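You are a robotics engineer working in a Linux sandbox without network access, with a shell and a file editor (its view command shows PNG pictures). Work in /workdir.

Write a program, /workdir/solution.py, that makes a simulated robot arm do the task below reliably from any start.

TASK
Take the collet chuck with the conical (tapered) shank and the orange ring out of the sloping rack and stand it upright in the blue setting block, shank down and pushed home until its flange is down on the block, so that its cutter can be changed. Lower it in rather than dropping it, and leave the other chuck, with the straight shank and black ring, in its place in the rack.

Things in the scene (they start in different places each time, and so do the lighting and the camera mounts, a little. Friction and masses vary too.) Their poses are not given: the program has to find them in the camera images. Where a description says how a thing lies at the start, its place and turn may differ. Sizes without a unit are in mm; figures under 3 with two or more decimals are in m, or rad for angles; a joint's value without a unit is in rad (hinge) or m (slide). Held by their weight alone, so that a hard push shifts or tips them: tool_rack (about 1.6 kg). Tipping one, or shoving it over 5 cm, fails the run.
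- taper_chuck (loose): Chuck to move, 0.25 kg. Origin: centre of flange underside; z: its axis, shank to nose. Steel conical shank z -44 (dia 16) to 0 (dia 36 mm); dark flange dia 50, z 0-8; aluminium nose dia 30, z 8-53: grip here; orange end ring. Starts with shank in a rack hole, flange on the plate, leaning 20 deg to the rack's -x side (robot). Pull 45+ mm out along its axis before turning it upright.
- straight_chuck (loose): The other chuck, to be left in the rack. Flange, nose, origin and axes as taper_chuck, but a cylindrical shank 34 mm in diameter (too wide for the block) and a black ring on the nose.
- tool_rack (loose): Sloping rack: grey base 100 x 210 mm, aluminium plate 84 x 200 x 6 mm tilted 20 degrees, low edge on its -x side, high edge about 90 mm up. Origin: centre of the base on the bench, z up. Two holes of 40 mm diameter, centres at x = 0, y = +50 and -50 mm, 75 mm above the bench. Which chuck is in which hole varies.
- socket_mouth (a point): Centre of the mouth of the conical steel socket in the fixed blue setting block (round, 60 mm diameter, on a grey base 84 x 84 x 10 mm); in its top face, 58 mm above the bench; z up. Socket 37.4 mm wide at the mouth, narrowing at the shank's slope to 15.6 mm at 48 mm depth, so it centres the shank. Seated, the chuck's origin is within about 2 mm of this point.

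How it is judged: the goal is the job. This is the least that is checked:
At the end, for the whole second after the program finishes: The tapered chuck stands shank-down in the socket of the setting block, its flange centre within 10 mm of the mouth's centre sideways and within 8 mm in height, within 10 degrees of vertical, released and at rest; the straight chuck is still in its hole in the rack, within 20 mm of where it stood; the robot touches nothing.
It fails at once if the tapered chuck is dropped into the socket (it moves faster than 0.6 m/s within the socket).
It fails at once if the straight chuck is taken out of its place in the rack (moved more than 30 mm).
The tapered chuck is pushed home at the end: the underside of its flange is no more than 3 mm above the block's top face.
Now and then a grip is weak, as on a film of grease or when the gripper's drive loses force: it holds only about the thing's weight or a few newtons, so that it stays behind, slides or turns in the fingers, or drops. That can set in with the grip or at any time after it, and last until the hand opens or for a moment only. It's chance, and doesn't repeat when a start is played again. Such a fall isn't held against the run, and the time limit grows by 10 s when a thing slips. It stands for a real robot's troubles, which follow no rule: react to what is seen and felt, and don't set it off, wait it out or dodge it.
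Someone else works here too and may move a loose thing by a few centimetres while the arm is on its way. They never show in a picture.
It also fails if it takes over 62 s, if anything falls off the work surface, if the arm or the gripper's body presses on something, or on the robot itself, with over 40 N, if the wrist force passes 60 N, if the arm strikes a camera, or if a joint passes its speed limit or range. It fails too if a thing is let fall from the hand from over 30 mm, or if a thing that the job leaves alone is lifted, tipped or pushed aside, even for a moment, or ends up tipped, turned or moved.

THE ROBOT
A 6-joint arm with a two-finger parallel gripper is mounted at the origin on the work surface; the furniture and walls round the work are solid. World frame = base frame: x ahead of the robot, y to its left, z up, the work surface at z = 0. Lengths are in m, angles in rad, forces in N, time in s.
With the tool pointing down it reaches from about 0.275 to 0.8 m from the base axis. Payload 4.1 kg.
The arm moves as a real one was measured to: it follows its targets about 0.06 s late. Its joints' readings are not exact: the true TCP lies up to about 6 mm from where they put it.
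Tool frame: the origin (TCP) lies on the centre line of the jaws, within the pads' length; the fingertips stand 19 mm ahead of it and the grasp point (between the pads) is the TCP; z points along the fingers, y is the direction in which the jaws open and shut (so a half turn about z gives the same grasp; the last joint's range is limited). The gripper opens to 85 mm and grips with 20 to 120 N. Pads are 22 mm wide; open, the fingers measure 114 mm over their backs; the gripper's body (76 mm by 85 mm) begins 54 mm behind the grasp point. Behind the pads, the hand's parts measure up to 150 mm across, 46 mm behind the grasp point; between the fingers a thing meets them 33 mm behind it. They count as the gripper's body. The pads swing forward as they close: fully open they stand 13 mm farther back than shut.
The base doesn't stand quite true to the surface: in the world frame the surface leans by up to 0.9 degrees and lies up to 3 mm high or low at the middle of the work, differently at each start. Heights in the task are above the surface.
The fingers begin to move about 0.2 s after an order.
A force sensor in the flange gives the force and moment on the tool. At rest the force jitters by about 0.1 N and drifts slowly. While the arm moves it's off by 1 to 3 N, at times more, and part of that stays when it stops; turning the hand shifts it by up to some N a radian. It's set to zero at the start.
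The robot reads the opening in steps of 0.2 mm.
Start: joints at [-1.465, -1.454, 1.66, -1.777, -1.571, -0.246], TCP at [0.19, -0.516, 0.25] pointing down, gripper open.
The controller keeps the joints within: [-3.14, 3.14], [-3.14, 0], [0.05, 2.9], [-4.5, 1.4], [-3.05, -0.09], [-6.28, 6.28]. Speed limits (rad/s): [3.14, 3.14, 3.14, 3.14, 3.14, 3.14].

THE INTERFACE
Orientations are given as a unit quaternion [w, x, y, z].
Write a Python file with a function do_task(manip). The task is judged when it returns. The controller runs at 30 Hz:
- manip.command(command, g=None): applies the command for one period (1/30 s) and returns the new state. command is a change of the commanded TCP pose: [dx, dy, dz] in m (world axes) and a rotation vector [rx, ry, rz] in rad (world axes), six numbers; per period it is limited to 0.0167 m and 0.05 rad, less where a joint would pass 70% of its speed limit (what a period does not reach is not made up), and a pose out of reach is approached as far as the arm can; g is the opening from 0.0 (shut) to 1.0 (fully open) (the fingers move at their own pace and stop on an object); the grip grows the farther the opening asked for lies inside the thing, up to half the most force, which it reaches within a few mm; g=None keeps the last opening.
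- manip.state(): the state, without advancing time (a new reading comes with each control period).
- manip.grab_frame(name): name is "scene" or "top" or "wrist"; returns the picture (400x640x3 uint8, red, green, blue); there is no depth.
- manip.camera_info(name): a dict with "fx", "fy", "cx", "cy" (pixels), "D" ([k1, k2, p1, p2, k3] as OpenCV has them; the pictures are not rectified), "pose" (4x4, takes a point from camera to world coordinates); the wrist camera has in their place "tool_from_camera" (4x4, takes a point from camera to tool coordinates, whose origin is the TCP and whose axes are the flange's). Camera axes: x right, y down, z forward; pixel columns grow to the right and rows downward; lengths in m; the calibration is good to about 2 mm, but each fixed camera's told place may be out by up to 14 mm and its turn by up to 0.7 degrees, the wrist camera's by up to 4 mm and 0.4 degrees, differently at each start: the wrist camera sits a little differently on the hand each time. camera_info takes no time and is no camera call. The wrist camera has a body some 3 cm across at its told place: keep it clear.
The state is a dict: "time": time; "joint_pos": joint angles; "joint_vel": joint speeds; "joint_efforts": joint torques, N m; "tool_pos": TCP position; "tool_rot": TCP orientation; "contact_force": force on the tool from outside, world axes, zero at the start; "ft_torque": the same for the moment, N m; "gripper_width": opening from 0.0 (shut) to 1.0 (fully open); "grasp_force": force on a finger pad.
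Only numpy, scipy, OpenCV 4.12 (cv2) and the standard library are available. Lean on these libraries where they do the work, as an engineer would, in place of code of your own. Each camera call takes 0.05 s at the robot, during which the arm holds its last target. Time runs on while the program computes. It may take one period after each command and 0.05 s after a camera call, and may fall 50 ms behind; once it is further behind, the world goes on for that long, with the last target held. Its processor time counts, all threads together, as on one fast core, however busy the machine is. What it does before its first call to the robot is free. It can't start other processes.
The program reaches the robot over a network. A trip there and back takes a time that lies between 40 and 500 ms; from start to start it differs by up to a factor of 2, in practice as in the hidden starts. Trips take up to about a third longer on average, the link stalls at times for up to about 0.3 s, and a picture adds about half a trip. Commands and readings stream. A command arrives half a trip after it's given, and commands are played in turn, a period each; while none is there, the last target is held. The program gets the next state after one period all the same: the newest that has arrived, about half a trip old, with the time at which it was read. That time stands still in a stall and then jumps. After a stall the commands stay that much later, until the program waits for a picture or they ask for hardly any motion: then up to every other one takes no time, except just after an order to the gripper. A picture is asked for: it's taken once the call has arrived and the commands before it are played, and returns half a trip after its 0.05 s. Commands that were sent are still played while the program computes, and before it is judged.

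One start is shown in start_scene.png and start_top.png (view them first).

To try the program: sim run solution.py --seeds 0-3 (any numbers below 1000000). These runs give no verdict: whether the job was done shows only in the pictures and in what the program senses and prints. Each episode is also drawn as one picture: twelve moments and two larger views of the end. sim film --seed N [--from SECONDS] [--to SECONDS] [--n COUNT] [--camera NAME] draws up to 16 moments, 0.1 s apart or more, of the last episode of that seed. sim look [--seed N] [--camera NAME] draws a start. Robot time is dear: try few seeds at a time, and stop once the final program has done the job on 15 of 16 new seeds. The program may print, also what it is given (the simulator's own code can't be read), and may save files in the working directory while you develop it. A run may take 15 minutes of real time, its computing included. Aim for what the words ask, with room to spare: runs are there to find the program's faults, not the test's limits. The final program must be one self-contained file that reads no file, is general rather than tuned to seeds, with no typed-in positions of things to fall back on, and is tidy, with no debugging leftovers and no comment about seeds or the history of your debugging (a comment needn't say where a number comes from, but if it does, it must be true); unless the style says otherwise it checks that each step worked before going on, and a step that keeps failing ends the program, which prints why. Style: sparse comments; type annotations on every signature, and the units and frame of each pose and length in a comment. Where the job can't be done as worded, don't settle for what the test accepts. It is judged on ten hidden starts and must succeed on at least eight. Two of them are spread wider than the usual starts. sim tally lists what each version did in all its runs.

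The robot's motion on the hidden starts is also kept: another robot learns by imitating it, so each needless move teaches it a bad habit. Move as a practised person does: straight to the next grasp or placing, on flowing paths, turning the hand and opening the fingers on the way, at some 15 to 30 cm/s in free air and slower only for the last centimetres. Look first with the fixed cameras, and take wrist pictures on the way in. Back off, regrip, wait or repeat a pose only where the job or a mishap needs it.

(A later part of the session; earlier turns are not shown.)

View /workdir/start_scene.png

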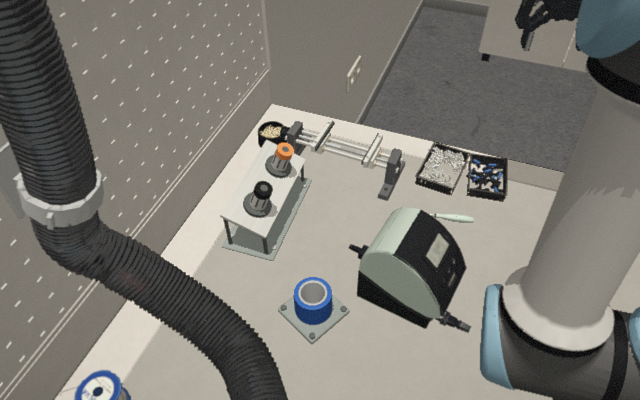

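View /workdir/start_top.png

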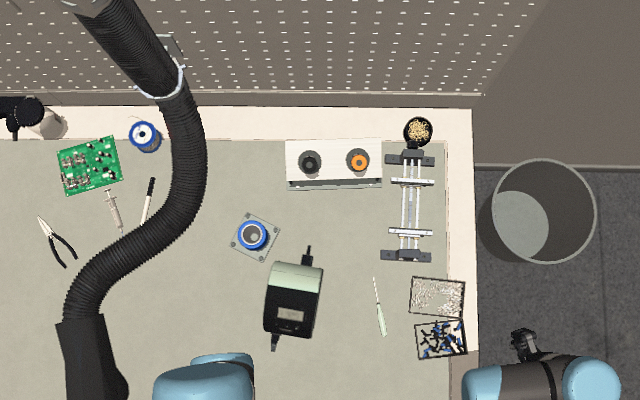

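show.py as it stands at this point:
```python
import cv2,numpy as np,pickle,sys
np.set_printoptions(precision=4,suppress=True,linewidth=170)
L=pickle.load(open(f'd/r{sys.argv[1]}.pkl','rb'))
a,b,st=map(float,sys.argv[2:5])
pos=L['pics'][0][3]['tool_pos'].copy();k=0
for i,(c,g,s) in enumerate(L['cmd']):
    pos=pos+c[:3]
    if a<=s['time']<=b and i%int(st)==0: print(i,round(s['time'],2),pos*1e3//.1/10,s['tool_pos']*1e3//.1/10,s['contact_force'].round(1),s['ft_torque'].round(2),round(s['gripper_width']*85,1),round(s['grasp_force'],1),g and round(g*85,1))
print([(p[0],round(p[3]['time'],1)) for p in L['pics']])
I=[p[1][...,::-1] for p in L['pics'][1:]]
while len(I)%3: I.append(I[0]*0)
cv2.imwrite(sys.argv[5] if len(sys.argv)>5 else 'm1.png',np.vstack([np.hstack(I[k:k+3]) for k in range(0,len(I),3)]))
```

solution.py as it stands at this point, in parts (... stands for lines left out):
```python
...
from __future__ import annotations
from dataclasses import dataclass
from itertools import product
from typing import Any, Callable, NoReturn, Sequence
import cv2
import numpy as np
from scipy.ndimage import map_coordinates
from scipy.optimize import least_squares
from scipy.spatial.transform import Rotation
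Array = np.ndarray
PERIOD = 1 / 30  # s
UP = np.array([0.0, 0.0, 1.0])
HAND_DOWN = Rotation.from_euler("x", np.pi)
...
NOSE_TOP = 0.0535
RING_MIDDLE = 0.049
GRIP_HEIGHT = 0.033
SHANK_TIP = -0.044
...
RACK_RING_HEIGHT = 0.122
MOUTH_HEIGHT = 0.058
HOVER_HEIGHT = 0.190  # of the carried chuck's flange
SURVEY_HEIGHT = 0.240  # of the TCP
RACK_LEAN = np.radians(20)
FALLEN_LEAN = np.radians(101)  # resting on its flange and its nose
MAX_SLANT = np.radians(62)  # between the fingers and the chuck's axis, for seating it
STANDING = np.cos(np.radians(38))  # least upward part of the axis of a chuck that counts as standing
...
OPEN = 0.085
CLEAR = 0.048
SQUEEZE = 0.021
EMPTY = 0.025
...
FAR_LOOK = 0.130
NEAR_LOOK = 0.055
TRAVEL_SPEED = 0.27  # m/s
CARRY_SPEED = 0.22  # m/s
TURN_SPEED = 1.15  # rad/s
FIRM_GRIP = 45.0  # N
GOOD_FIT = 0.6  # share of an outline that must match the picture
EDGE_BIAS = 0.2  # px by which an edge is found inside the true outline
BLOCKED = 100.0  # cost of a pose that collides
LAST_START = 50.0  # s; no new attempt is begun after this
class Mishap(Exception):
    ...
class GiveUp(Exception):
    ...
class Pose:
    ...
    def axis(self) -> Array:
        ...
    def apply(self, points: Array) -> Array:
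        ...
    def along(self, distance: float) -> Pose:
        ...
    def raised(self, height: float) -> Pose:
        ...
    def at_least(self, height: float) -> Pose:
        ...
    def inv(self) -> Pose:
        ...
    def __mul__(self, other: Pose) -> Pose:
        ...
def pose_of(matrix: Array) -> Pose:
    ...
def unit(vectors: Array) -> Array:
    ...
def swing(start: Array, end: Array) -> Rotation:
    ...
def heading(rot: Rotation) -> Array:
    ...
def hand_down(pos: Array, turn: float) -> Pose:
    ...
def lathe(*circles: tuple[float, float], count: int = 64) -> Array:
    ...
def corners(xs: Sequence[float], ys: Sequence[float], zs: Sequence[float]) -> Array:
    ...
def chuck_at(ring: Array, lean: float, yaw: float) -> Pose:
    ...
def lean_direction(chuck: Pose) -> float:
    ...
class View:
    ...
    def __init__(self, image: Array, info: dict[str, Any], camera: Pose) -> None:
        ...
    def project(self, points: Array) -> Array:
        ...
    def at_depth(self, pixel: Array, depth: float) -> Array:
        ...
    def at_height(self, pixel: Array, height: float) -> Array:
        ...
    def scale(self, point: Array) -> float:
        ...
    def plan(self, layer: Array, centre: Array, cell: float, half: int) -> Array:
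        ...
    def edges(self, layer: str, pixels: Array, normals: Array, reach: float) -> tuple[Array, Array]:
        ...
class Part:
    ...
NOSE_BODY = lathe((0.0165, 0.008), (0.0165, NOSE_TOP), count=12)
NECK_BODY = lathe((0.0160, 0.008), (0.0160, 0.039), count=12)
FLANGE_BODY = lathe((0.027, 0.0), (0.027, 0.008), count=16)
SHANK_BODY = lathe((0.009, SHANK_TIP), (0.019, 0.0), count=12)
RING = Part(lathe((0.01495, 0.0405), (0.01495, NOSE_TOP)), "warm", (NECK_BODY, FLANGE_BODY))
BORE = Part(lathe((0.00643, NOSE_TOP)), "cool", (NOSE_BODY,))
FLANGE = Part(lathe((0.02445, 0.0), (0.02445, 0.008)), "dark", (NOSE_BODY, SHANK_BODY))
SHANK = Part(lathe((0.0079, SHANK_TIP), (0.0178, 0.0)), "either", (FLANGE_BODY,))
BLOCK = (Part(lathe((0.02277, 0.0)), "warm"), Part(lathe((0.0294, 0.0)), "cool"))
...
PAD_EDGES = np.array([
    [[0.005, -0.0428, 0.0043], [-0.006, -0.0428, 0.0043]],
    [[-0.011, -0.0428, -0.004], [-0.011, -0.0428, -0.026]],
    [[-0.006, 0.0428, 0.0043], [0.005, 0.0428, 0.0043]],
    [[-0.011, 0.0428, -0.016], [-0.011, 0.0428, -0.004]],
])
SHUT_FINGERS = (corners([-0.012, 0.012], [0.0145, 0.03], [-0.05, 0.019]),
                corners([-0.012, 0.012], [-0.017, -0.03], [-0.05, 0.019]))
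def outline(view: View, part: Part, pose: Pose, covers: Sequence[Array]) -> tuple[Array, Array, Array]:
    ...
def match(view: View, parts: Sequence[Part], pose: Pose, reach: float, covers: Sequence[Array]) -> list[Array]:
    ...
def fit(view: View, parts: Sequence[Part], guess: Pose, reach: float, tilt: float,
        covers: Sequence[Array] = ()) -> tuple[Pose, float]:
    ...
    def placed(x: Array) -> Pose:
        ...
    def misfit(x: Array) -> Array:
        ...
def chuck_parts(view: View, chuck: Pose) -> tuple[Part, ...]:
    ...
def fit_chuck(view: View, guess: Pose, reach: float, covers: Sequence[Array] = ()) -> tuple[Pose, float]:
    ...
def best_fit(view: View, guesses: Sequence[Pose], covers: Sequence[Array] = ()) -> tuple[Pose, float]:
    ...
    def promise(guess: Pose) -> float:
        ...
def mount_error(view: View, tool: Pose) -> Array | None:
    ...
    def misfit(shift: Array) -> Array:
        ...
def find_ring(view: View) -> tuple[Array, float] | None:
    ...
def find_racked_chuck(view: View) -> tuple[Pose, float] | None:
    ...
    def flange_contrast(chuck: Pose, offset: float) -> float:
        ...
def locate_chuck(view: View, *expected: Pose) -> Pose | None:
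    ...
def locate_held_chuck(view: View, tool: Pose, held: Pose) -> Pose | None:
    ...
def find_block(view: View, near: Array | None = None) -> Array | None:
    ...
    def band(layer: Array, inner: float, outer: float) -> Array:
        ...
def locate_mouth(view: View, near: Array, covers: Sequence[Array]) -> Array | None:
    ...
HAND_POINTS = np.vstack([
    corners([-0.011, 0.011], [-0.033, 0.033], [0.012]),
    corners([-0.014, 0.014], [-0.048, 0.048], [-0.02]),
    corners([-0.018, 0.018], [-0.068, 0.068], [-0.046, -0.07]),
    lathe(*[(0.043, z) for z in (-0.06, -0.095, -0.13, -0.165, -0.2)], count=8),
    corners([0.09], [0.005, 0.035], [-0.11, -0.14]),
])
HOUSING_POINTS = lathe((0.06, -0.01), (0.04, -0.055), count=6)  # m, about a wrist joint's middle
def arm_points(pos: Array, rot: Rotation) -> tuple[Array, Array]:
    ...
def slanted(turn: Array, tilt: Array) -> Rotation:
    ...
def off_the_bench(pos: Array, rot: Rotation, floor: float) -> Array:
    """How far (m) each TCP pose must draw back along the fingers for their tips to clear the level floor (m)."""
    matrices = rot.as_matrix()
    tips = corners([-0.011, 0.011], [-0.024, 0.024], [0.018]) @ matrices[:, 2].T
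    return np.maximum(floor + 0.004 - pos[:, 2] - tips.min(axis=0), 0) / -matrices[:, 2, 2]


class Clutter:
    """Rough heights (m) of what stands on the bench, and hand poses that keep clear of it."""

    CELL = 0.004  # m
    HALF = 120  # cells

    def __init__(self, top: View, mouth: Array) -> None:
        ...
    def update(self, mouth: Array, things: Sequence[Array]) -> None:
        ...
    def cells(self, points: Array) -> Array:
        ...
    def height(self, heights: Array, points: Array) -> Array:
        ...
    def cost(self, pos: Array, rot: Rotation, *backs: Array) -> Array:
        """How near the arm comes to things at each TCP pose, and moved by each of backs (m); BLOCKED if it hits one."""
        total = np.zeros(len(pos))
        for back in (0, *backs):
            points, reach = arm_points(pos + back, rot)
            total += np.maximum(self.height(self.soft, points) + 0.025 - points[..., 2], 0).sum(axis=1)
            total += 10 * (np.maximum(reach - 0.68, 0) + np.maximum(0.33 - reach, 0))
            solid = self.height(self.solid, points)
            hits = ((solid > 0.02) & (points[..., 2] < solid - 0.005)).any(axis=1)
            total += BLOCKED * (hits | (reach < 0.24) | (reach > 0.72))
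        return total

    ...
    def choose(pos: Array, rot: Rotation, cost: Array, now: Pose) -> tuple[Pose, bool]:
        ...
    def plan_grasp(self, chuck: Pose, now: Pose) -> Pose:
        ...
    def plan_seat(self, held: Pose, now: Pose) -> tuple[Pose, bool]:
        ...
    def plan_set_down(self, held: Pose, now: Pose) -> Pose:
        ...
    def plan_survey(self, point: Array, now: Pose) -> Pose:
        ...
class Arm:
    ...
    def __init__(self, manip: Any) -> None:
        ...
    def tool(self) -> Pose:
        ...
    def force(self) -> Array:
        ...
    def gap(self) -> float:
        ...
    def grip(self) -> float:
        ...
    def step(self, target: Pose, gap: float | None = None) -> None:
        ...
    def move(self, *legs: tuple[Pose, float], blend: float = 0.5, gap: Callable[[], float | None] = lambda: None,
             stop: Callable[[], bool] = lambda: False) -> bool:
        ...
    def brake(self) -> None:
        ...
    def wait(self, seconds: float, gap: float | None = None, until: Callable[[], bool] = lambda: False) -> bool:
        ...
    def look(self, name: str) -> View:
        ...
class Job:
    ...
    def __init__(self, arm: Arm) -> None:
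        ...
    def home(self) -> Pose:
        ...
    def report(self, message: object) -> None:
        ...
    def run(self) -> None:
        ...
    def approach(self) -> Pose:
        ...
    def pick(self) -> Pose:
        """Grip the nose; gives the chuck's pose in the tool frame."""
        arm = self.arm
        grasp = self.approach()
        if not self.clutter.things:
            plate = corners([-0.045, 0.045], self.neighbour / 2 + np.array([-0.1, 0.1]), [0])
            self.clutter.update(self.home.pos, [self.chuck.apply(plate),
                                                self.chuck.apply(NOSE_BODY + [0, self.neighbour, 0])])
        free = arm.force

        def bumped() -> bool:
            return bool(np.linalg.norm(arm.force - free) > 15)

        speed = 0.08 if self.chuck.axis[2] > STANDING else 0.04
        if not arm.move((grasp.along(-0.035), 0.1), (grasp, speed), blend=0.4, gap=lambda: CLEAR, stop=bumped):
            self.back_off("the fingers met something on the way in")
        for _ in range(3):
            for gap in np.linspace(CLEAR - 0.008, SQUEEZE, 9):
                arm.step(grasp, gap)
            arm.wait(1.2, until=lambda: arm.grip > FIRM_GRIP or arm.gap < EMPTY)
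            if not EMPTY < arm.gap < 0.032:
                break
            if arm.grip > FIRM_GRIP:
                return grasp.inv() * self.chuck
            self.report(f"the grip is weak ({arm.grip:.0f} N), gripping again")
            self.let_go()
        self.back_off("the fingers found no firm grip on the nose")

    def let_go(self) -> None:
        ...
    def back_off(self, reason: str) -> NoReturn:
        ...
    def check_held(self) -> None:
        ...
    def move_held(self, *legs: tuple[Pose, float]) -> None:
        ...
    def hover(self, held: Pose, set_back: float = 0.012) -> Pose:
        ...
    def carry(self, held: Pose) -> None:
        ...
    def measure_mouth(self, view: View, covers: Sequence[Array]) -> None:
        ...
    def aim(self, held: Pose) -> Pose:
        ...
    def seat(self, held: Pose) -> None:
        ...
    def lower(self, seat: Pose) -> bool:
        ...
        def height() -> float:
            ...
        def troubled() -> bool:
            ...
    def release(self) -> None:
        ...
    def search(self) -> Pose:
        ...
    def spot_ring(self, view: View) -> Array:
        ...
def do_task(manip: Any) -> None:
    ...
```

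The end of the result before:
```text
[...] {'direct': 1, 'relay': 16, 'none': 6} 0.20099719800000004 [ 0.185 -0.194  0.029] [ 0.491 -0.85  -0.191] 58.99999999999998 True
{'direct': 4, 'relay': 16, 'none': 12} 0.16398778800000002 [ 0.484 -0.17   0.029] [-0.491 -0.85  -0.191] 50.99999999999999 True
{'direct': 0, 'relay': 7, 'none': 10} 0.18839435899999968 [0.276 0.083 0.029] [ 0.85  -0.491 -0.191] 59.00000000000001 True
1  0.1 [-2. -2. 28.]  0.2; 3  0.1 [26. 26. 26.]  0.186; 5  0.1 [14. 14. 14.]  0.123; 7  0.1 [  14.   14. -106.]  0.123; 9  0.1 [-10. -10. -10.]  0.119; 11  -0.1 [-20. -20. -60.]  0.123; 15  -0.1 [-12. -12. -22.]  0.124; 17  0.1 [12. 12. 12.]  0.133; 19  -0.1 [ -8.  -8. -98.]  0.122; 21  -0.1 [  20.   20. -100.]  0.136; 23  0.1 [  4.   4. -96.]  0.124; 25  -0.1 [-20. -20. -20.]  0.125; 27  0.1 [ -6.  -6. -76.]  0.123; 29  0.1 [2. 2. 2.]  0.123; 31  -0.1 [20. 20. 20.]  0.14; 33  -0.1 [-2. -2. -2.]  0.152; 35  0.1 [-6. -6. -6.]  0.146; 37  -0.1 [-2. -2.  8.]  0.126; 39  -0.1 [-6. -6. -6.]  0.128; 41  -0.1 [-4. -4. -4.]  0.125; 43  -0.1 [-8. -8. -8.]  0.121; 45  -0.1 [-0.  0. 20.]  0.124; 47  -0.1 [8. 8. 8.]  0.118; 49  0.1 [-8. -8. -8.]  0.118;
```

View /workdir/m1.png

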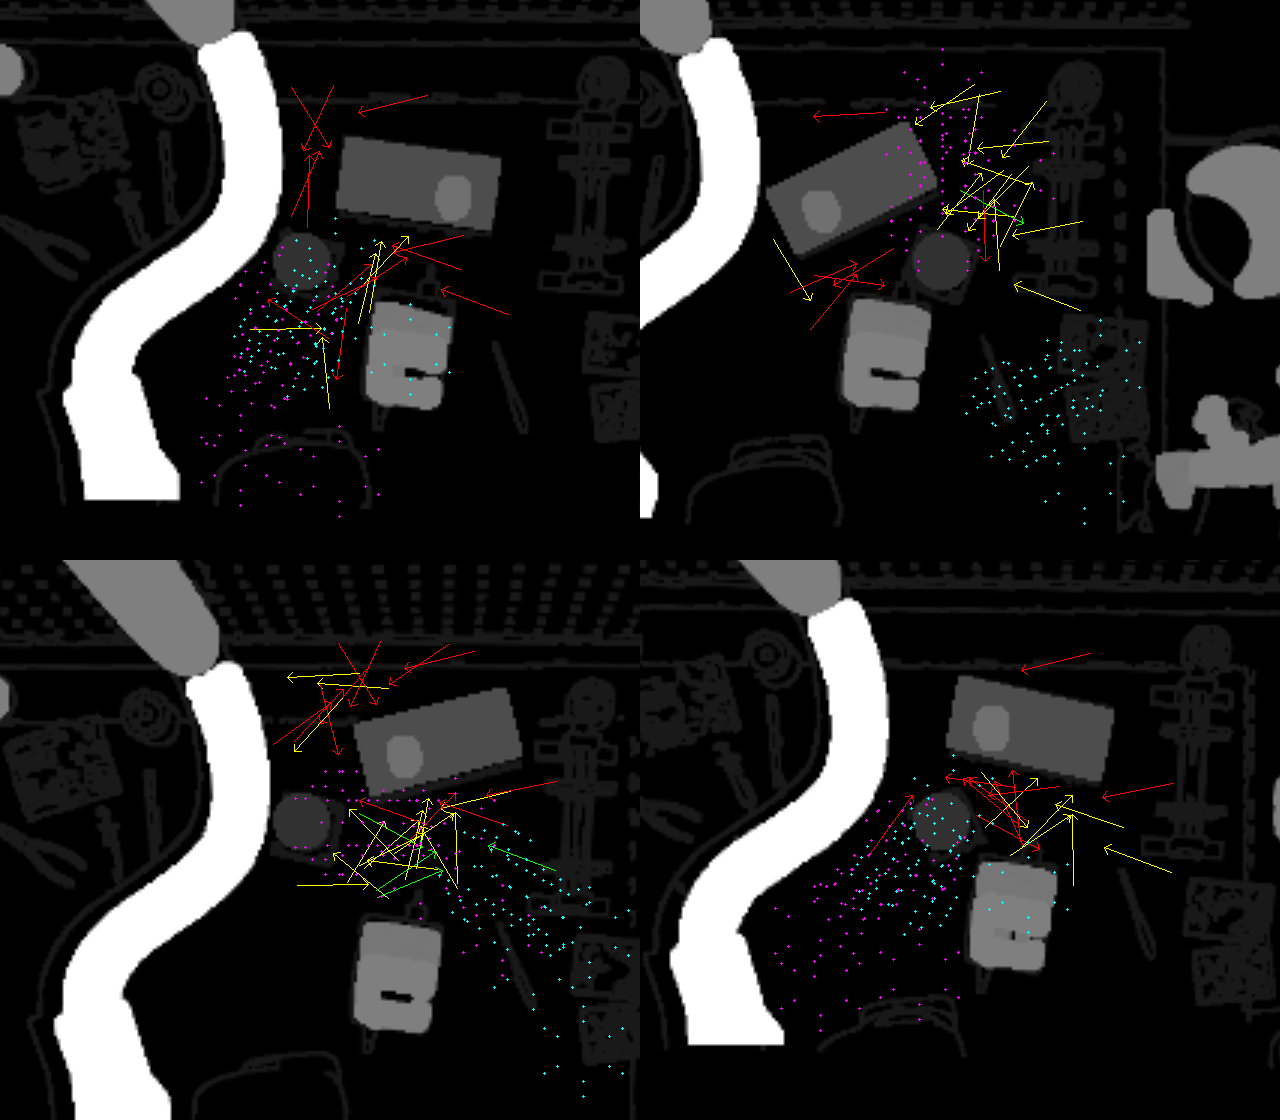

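```bash
cd /workdir; python3 - <<'E'
s=open('solution.py').read()
def rep(a,b):
    global s
    assert s.count(a)==1,a
    s=s.replace(a,b)
rep("total += BLOCKED * (hits | (reach < 0.24) | (reach > 0.72))","cramped = np.minimum(reach, np.linalg.norm((pos + back)[:, :2], axis=1) - 0.03) < 0.28\n            total += BLOCKED * (hits | cramped | (reach > 0.72))")
rep('''            plate = corners([-0.045, 0.045], self.neighbour / 2 + np.array([-0.1, 0.1]), [0])
            self.clutter.update(self.home.pos, [self.chuck.apply(plate),
                                                self.chuck.apply(NOSE_BODY + [0, self.neighbour, 0])])
''','''            self.clutter.update(self.home.pos, rack_shapes(self.chuck, self.neighbour))
''')
rep('''class Clutter:''','''def rack_shapes(chuck: Pose, neighbour: float) -> list[Array]:
    """Points (m) on strips of the rack's plate and on the other chuck, neighbour (m) along the racked chuck's y."""
    ends = neighbour / 2 + np.array([-0.1, 0.1])
    strips = [corners([x, x + 0.022], ends, [0]) for x in (-0.042, -0.02, 0.002, 0.024)]
    return [chuck.apply(points) for points in (*strips, NOSE_BODY + [0, neighbour, 0])]


class Clutter:''')
open('solution.py','w').write(s)
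E
sed -i 's/C.update(b,.*$/C.update(b,rack_shapes(ch,nb))/' t5.py t1.py; python3 t5.py; cat solution.py wrap.py > dev.py; sim run dev.py --seeds 9-16 | grep -v drawn
```

```text
{'direct': 0, 'relay': 6, 'none': 12} 0.19748867699999995 [0.281 0.061 0.029] [ 0.85  -0.491 -0.191] 58.99999999999998 True
{'direct': 1, 'relay': 16, 'none': 8} 0.17012516700000013 [ 0.185 -0.254  0.029] [-0.85  -0.491 -0.191] 51.00000000000001 True
{'direct': 4, 'relay': 18, 'none': 10} 0.17744585699999993 [ 0.484 -0.17   0.029] [-0.491 -0.85  -0.191] 50.99999999999997 True
{'direct': 0, 'relay': 10, 'none': 9} 0.17439424400000014 [0.276 0.083 0.029] [ 0.85  -0.491 -0.191] 59.00000000000001 True
seed 9: ran (17.68 s, 0.08 s of it while the program computed)
  peaks (forces smoothed over 0.04 s; joint_speed as a share of its limit): {'wrist_N': 23.29, 'joint_speed': 0.45}
  printed:
      find_racked_chuck (array([612.3, -69.1,  76. ]), array([20., 20.]))
      locate_chuck (array([598.5, -69.8,  75.4]), array([19.4, 21.6]))
      locate_chuck (array([598.6, -69.7,  74.6]), array([19.5, 21.5]))
      locate_held_chuck (array([-0.3, -0.2, 33.6]), array([0.3, 0.2]))
      locate_mouth [441.1  28.   59. ]
      lower True dz 0.4 [-1.5  0.6  8.4] grip 23 t 11.2 13.8 head -100.0
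      locate_chuck (array([440.8,  27.2,  59.2]), array([   1.2, -141.4]))
    16.1 s: the chuck stands home in the block
    log d/r21973.pkl
seed 10: ran (15.73 s, 0.1 s of it while the program computed)
  peaks (forces smoothed over 0.04 s; joint_speed as a share of its limit): {'wrist_N': 21.9, 'joint_speed': 0.19}
  printed:
      find_racked_chuck (array([604.9, -90.6,  76. ]), array([20.,  2.]))
      locate_chuck (array([605.7, -89.1,  75.8]), array([19.3,  4.4]))
      locate_chuck (array([606. , -89.5,  76.1]), array([19.4,  4.3]))
      locate_held_chuck (array([-0.2, -0.3, 33.4]), array([0.4, 0.2]))
      locate_mouth [423.6  34.6  63.5]
      lower True dz -0.5 [-1.4  1.   8.6] grip 24 t 9.3 12.2 head 22.0
      locate_chuck (array([423.7,  35. ,  62.5]), array([  0.8, 131.4]))
    14.3 s: the chuck stands home in the block
    log d/r97701.pkl
seed 11: ran (17.93 s, 0.09 s of it while the program computed)
  peaks (forces smoothed over 0.04 s; joint_speed as a share of its limit): {'wrist_N': 29.45, 'joint_speed': 0.19}
  printed:
      find_racked_chuck (array([613.7, -85.9,  76. ]), array([ 20., -18.]))
      locate_chuck (array([631. , -81.4,  72.8]), array([ 20.3, -19. ]))
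      locate_chuck (array([631.4, -81.1,  72.9]), array([ 20.3, -18.8]))
      locate_held_chuck (array([ 0.1, -0.2, 33.1]), array([0.4, 0.1]))
      locate_mouth [ 464.8 -237.3   59.3]
      lower True dz -1.9 [-1.7  1.5  9.1] grip 24 t 10.7 14.0 head -18.0
      locate_chuck (array([ 464.8, -238.3,   57. ]), array([  0.7, -81.3]))
    16.4 s: the chuck stands home in the block
    log d/r90118.pkl
seed 12: ran (16.74 s, 0.15 s of it while the program computed)
  peaks (forces smoothed over 0.04 s; joint_speed as a share of its limit): {'wrist_N': 26.31, 'joint_speed': 0.46}
  printed:
      find_racked_chuck (array([ 532.7, -217.3,   76. ]), array([20., -6.]))
      locate_chuck (array([ 535. , -221.8,   75.4]), array([20.6, -4.8]))
      locate_chuck (array([ 534.8, -222.4,   76.5]), array([20.6, -5. ]))
      locate_held_chuck (array([ 0.2, -0.2, 32.5]), array([0.6, 0.2]))
      locate_mouth [531.9   5.   60.6]
      lower True dz -0.4 [-1.6  0.8  8.7] grip 24 t 9.9 12.9 head -66.0
      locate_chuck (array([532.8,   5.1,  59.5]), array([  0.7, -32.4]))
    15.3 s: the chuck stands home in the block
    log d/r14813.pkl
seed 13: ran (15.79 s, 0.27 s of it while the program computed)
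  peaks (forces smoothed over 0.04 s; joint_speed as a share of its limit): {'wrist_N': 22.49, 'joint_speed': 0.22}
  printed:
      find_racked_chuck (array([673.2, -86.8,  76. ]), array([20.,  2.]))
      locate_chuck (array([659.1, -91.2,  76. ]), array([19.5,  2.5]))
      locate_chuck (array([659.1, -90.9,  75.7]), array([19.5,  2.4]))
      locate_held_chuck (array([-0.4, -0.1, 34. ]), array([ 0., -0.]))
      locate_mouth [ 462.5 -118.7   60.9]
      lower True dz -0.4 [-1.9  1.2  9.9] grip 24 t 9.4 12.1 head 2.0
      locate_chuck (array([ 463.2, -119.1,   61. ]), array([  0.3, 151.5]))
    14.4 s: the chuck stands home in the block
    log d/r67340.pkl
seed 14: ran (15.68 s, 0.18 s of it while the program computed)
  peaks (forces smoothed over 0.04 s; joint_speed as a share of its limit): {'wrist_N': 23.55, 'joint_speed': 0.2}
  printed:
      find_racked_chuck (array([541.4,  -5.7,  76. ]), array([20., 22.]))
      locate_chuck (array([543.9, -16. ,  76.6]), array([20.2, 21.5]))
      locate_chuck (array([544.3, -16.4,  75.9]), array([20.3, 21.4]))
      locate_held_chuck (array([-0.6, -0.2, 33.6]), array([0.7, 0.4]))
      locate_mouth [ 446.7 -218.6   59.4]
      lower True dz 0.7 [-1.5  1.6  9.4] grip 24 t 9.6 12.1 head 22.0
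      locate_chuck (array([ 447.4, -218.4,   60.3]), array([ 0.6, 16.8]))
    14.1 s: the chuck stands home in the block
    log d/r77703.pkl
seed 15: ran (17.67 s, 0.12 s of it while the program computed)
  peaks (forces smoothed over 0.04 s; joint_speed as a share of its limit): {'wrist_N': 26.83, 'joint_speed': 0.17}
  printed:
      find_racked_chuck (array([ 657.1, -107.1,   76. ]), array([20., -2.]))
      locate_chuck (array([ 656.3, -107.6,   74.4]), array([19.7,  1.3]))
      locate_chuck (array([ 656.9, -108. ,   74.6]), array([19.7,  1.7]))
      locate_held_chuck (array([ 0.1, -0.1, 33.6]), array([0.3, 0.2]))
      locate_mouth [ 412.1 -236.5   57.9]
      lower True dz -1.2 [-1.7  1.5  9.3] grip 24 t 10.8 13.8 head -2.0
      locate_chuck (array([ 411.9, -236.1,   56.2]), array([ 1.1, 91. ]))
    16.2 s: the chuck stands home in the block
    log d/r18413.pkl
seed 16: ran (15.87 s, 0.25 s of it while the program computed)
  peaks (forces smoothed over 0.04 s; joint_speed as a share of its limit): {'wrist_N': 21.69, 'joint_speed': 0.23}
  printed:
      find_racked_chuck (array([ 566.3, -180.3,   76. ]), array([20., -8.]))
      locate_chuck (array([ 573.4, -166.7,   80.5]), array([19.3, -8. ]))
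      locate_chuck (array([ 574.2, -166.6,   78.8]), array([19.7, -8.1]))
      locate_held_chuck (array([-0.1, -0.1, 33.8]), array([0.2, 0.1]))
      locate_mouth [445.1 -23.8  61.6]
      lower True dz 0.4 [-1.4  1.3  8. ] grip 24 t 9.6 12.1 head -8.0
      locate_chuck (array([445.2, -24.4,  62.6]), array([   0.5, -143.4]))
    14.3 s: the chuck stands home in the block
    log d/r81346.pkl
8 run
```

```bash
cd /workdir; cat > fuse.py <<'E'
_l2 = Job.lower
_F = []
def _lw(s, seat):
    if not _F: _F.append(1); seat = seat.raised(-0.0075)
    return _l2(s, seat)
Job.lower = _lw
_fr = find_racked_chuck
def find_racked_chuck(v):
    c, n = _fr(v); return Pose(c.pos + [-0.03, -0.03, 0], c.rot), n
E
(cat solution.py wrap.py drop.py fuse.py; echo "DROP_AT=7") > dev.py; sim run dev.py --seeds 17 | grep -v drawn
(cat solution.py wrap.py drop.py; echo "DROP_AT=28") > dev.py; sim run dev.py --seeds 7,18
```

```text
seed 17: ran (25.47 s, 0.19 s of it while the program computed)
  peaks (forces smoothed over 0.04 s; joint_speed as a share of its limit): {'wrist_N': 58.33, 'joint_speed': 0.38}
  printed:
      find_racked_chuck (array([598. , -17.1,  76. ]), array([20., -4.]))
      locate_chuck (array([610.3, -20.8,  78.9]), array([19.9, -1.5]))
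      locate_chuck (array([611. , -20.8,  78.9]), array([20. , -1.4]))
    8.1 s: the chuck slipped out of the fingers
      locate_mouth None
      locate_chuck (array([610.5, -20.5,  77.5]), array([20.3, -1.1]))
      locate_chuck (array([610.8, -21. ,  79.5]), array([19.8, -1.6]))
      locate_chuck (array([611.2, -20.8,  78.7]), array([20. , -1.6]))
      locate_held_chuck (array([-0. , -0.2, 33.6]), array([0. , 0.2]))
      locate_mouth [ 475.9 -122.4   61.1]
      lower False dz 7.2 [-5.1  1.9 34.1] grip 27 t 16.0 17.8 head 10.0
    17.8 s: the chuck did not go home, aiming again
      locate_held_chuck (array([-0.9, -0.6, 31.4]), array([0.5, 0.8]))
      locate_mouth [ 476.  -122.6   61.4]
      lower True dz 0.1 [-1.3  0.4  8.4] grip 26 t 19.6 22.1 head 10.0
      locate_chuck (array([ 476.3, -122.9,   60.5]), array([ 0.7, 54.3]))
    24.1 s: the chuck stands home in the block
    log d/r42168.pkl
1 run
seed 7: stopped at 37.41 s: the force at the wrist passed 60 N (37.41 s, 2.67 s of it while the program computed)
  peaks (forces smoothed over 0.04 s; joint_speed as a share of its limit): {'wrist_N': 62.32, 'joint_speed': 0.5}
  printed:
      find_racked_chuck (array([ 647.6, -152.6,   76. ]), array([20., 12.]))
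      locate_chuck (array([ 644.6, -148.4,   76.9]), array([20.2, 14.2]))
      locate_chuck (array([ 645. , -148.6,   78. ]), array([20.2, 14.3]))
    8.7 s: the chuck slipped out of the fingers
      locate_mouth [479.6 -83.4  61.8]
      locate_chuck (array([ 479.2, -244.9,   18.8]), array([100.7, -37.7]))
      locate_chuck (array([ 478.9, -244.5,   27.2]), array([105.4, -40.5]))
      locate_chuck (array([ 479.3, -244.7,   26.2]), array([102.7, -40.1]))
    22.0 s: the grip did not suit the socket, so the chuck is laid down for another
      locate_chuck (array([ 505.1, -203. ,   23.6]), array([102.8,  30.1]))
      locate_chuck (array([ 508.4, -203. ,   24.6]), array([106. ,  29.7]))
      locate_chuck (array([ 507.2, -204.4,   26.3]), array([104.4,  29.6]))
      locate_held_chuck (array([26.9, -0.2, 31.3]), array([-46.7,  -0.4]))
      locate_mouth [478.8 -74.9  55.1]
seed 18: ran (25.49 s, 0.21 s of it while the program computed)
  peaks (forces smoothed over 0.04 s; joint_speed as a share of its limit): {'wrist_N': 19.96, 'joint_speed': 0.39}
  printed:
      find_racked_chuck (array([636.4, -26.9,  76. ]), array([20., -6.]))
      locate_chuck (array([633.5, -30.3,  79.4]), array([20.6, -3.9]))
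      locate_chuck (array([633.9, -30.4,  79.7]), array([20.5, -4.1]))
    10.6 s: the chuck slipped out of the fingers
      locate_mouth None
      locate_chuck (array([505.2, -19. ,  62.9]), array([ 0.6, 14.6]))
      locate_chuck (array([505.4, -19.3,  63.1]), array([0.5, 6.1]))
      locate_chuck (array([505.2, -19.1,  61.7]), array([ 0.9, 12.9]))
      locate_held_chuck (array([-0. , -0.1, 33.1]), array([0.4, 0. ]))
      locate_mouth [503.9 -18.3  60.7]
      lower True dz 1.1 [-2.1 -0.2  8.7] grip 24 t 19.1 21.4 head 0.0
      locate_chuck (array([504.8, -18.4,  61.7]), array([ 0.8, 11.5]))
    24.0 s: the chuck stands home in the block
    log d/r4130.pkl
seed 7 drawn, picture: /workdir/pics/film_23_7.png
seed 18 drawn, picture: /workdir/pics/film_23_18.png
2 run
```

```bash
cd /workdir; python3 show.py 42168 17.3 18.6 1 m2.png| cut -c1-150;  python3 show.py 4130 100 100 1 m1.png; sim film --seed 7 --from 11 --to 37.4 --n 16 --camera scene
```

View /workdir/pics/film_23_7.png

View /workdir/m2.png

```text
437 17.3 [ 475.8 -122.6   99.6] [ 475.7 -122.5  118.7] [-1.6 -2.  -2.6] [ 0.07 -0.03 -0.04] 27.6 59.2 28.2
438 17.35 [ 475.8 -122.6   98.3] [ 475.7 -122.4  113.7] [-1.4 -1.9 -2.9] [ 0.07 -0.05 -0.06] 27.6 59.2 28.2
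439 17.38 [ 475.8 -122.6   97. ] [ 475.6 -122.4  110.9] [-1.4 -1.7 -3.1] [ 0.07 -0.06 -0.06] 27.6 59.2 28.2
440 17.39 [ 475.8 -122.6   95.6] [ 475.6 -122.4  110.3] [-1.4 -1.8 -3.2] [ 0.06 -0.07 -0.04] 27.6 59.2 28.2
441 17.41 [ 475.8 -122.6   94.3] [ 475.6 -122.4  109.1] [-1.5 -1.5 -3. ] [ 0.08 -0.04 -0.06] 27.6 59.2 28.2
442 17.44 [ 475.8 -122.6   93.1] [ 475.6 -122.4  107. ] [-1.2 -1.5 -3.2] [ 0.07 -0.03 -0.05] 27.6 59.2 28.2
443 17.48 [ 475.8 -122.6   91.9] [ 475.6 -122.4  105.2] [-1.3 -1.9 -2.6] [ 0.06 -0.06 -0.04] 27.6 59.2 28.2
444 17.55 [ 475.8 -122.6   90.9] [ 475.7 -122.5  101.9] [-1.5 -1.3 -2.5] [ 0.05 -0.07 -0.06] 28.2 23.9 28.2
445 17.57 [ 475.8 -122.6   90.1] [ 475.7 -122.5  101.3] [-2.  -1.3 -2.2] [ 0.06 -0.06 -0.06] 28.2 23.4 28.2
446 17.57 [ 475.8 -122.6   89.5] [ 475.7 -122.5  101.3] [-2.  -1.3 -2.2] [ 0.06 -0.06 -0.06] 28.2 23.4 28.2
447 17.6 [ 475.8 -122.6   89.1] [ 475.7 -122.5  100. ] [-2.  -1.5 -2. ] [ 0.09 -0.08 -0.06] 28.2 23.2 28.2
448 17.63 [ 475.8 -122.6   88.8] [ 475.7 -122.5   98.6] [-2.  -1.7 -2.4] [ 0.07 -0.05 -0.06] 28.2 23.2 28.2
449 17.72 [ 475.8 -122.6   88.7] [ 475.7 -122.5   95.3] [-1.9 -1.1 -2.3] [ 0.06 -0.05 -0.06] 28.2 23.2 28.2
450 17.75 [ 475.8 -122.6   88.7] [ 476.  -122.7   94.4] [-6.5  0.2 31.7] [1.18 1.39 0.05] 28.2 27.1 28.2
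451 17.78 [ 475.8 -122.6   88.7] [ 476.6 -123.    94.1] [-8.   0.1 40.6] [1.27 1.75 0.02] 28.2 29.6 21.0
452 17.82 [ 475.8 -122.6   88.7] [ 477.1 -123.2   93.7] [-10.8   1.6  46.7] [ 1.56  2.41 -0.05] 28.4 30.6 None
453 17.85 [ 475.8 -122.6   88.8] [ 477.3 -123.3   93.3] [-14.3   4.5  57.9] [ 2.28  2.98 -0.05] 28.4 32.4 None
454 17.88 [ 475.8 -122.6   89. ] [ 477.5 -123.3   92.8] [-9.9  3.2 49.2] [ 2.14  2.01 -0.04] 28.4 31.6 None
455 17.92 [ 475.8 -122.6   89.5] [ 477.6 -123.3   92.4] [-11.    4.5  54.5] [ 2.13  2.1  -0.06] 28.4 32.3 None
456 17.93 [ 475.8 -122.6   90.4] [ 477.6 -123.3   92.2] [-9.9  3.6 50.7] [ 2.17  1.84 -0.06] 28.4 31.8 None
457 17.97 [ 475.8 -122.6   91.6] [ 477.7 -123.3   91.9] [-10.4   5.4  55.5] [ 2.54  2.16 -0.04] 28.4 32.3 None
458 18.0 [ 475.8 -122.6   93.4] [ 477.7 -123.2   91.8] [-13.6   5.9  58.9] [ 2.83  2.95 -0.02] 28.4 32.6 None
459 18.04 [ 475.8 -122.6   95.6] [ 477.7 -123.3   91.9] [-13.1   5.7  57.2] [ 2.72  2.84 -0.02] 28.4 32.5 None
460 18.07 [ 475.8 -122.6   98.4] [ 477.8 -123.3   91.9] [-12.4   5.3  55.1] [ 2.6   2.57 -0.03] 28.4 32.4 None
461 18.09 [ 475.8 -122.6  101.5] [ 477.7 -123.2   91.9] [-11.8   5.   53.9] [ 2.53  2.45 -0.03] 28.4 32.3 None
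462 18.09 [ 475.8 -122.6  105. ] [ 477.7 -123.2   91.9] [-11.8   5.   53.9] [ 2.53  2.45 -0.03] 28.4 32.3 None
463 18.12 [ 475.8 -122.6  108.8] [ 477.7 -123.2   92. ] [-10.5   4.5  51.8] [ 2.39  2.17 -0.03] 28.4 32.2 None
464 18.16 [ 475.8 -122.6  112.7] [ 477.7 -123.2   92. ] [-7.2  2.9 44.3] [ 1.98  1.34 -0.03] 28.4 31.4 None
465 18.26 [ 475.8 -122.6  116.7] [ 477.4 -123.1   92.6] [ 2.  -2.  14.7] [ 0.35 -0.93 -0.12] 27.7 57.8 None
466 18.29 [ 475.8 -122.6  120.7] [ 476.8 -122.9   93. ] [-0.9 -2.2 -0.8] [ 0.03 -0.19 -0.07] 27.6 58.9 None
467 18.32 [ 475.8 -122.6  124.7] [ 476.  -122.6   93.7] [-2.1 -1.5 -4. ] [ 0.12  0.05 -0.06] 27.6 59.0 None
468 18.35 [ 475.8 -122.6  128.7] [ 475.7 -122.5   94.8] [-1.5 -1.6 -3.8] [ 0.1   0.01 -0.03] 27.6 59.0 None
469 18.35 [ 475.8 -122.6  132.7] [ 475.7 -122.5   94.8] [-1.5 -1.6 -3.8] [ 0.1   0.01 -0.03] 27.6 59.0 None
470 18.37 [ 475.8 -122.6  136.7] [ 475.6 -122.4   95.8] [-1.1 -1.9 -4.3] [ 0.11 -0.02 -0.03] 27.6 59.0 None
471 18.4 [ 475.8 -122.6  140.7] [ 475.6 -122.4   98.4] [-1.9 -1.6 -3.3] [ 0.09 -0.08 -0.05] 27.6 59.0 None
472 18.43 [ 475.8 -122.6  144.8] [ 475.6 -122.4  101.5] [-1.7 -2.  -2.8] [ 0.06 -0.04 -0.03] 27.6 59.0 None
473 18.52 [ 475.7 -122.6  149. ] [ 475.7 -122.4  111.7] [-1.5 -1.6 -2.8] [ 0.07 -0.05 -0.05] 27.6 59.0 None
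474 18.53 [ 475.6 -122.6  153.4] [ 475.7 -122.5  112.7] [-1.4 -1.6 -2.8] [ 0.07 -0.07 -0.04] 27.6 59.0 None
475 18.57 [ 475.3 -122.7  158. ] [ 475.7 -122.5  116.7] [-1.4 -1.7 -2.7] [ 0.07 -0.07 -0.05] 27.6 59.0 None
476 18.6 [ 474.8 -122.7  163.1] [ 475.7 -122.5  120.7] [-1.3 -1.5 -2.5] [ 0.06 -0.06 -0.06] 27.6 59.0 None
[('top', 0.2), ('wrist', 3.6), ('wrist', 5.1), ('wrist', 9.3), ('wrist', 10.8), ('wrist', 12.1), ('wrist', 16.0), ('wrist', 19.6), ('wrist', 24.1)]
[('top', 0.6), ('wrist', 4.5), ('wrist', 6.2), ('wrist', 10.3), ('wrist', 12.0), ('wrist', 13.5), ('wrist', 15.1), ('wrist', 19.1), ('wrist', 24.0)]
picture: /workdir/pics/part_1_7.png
```

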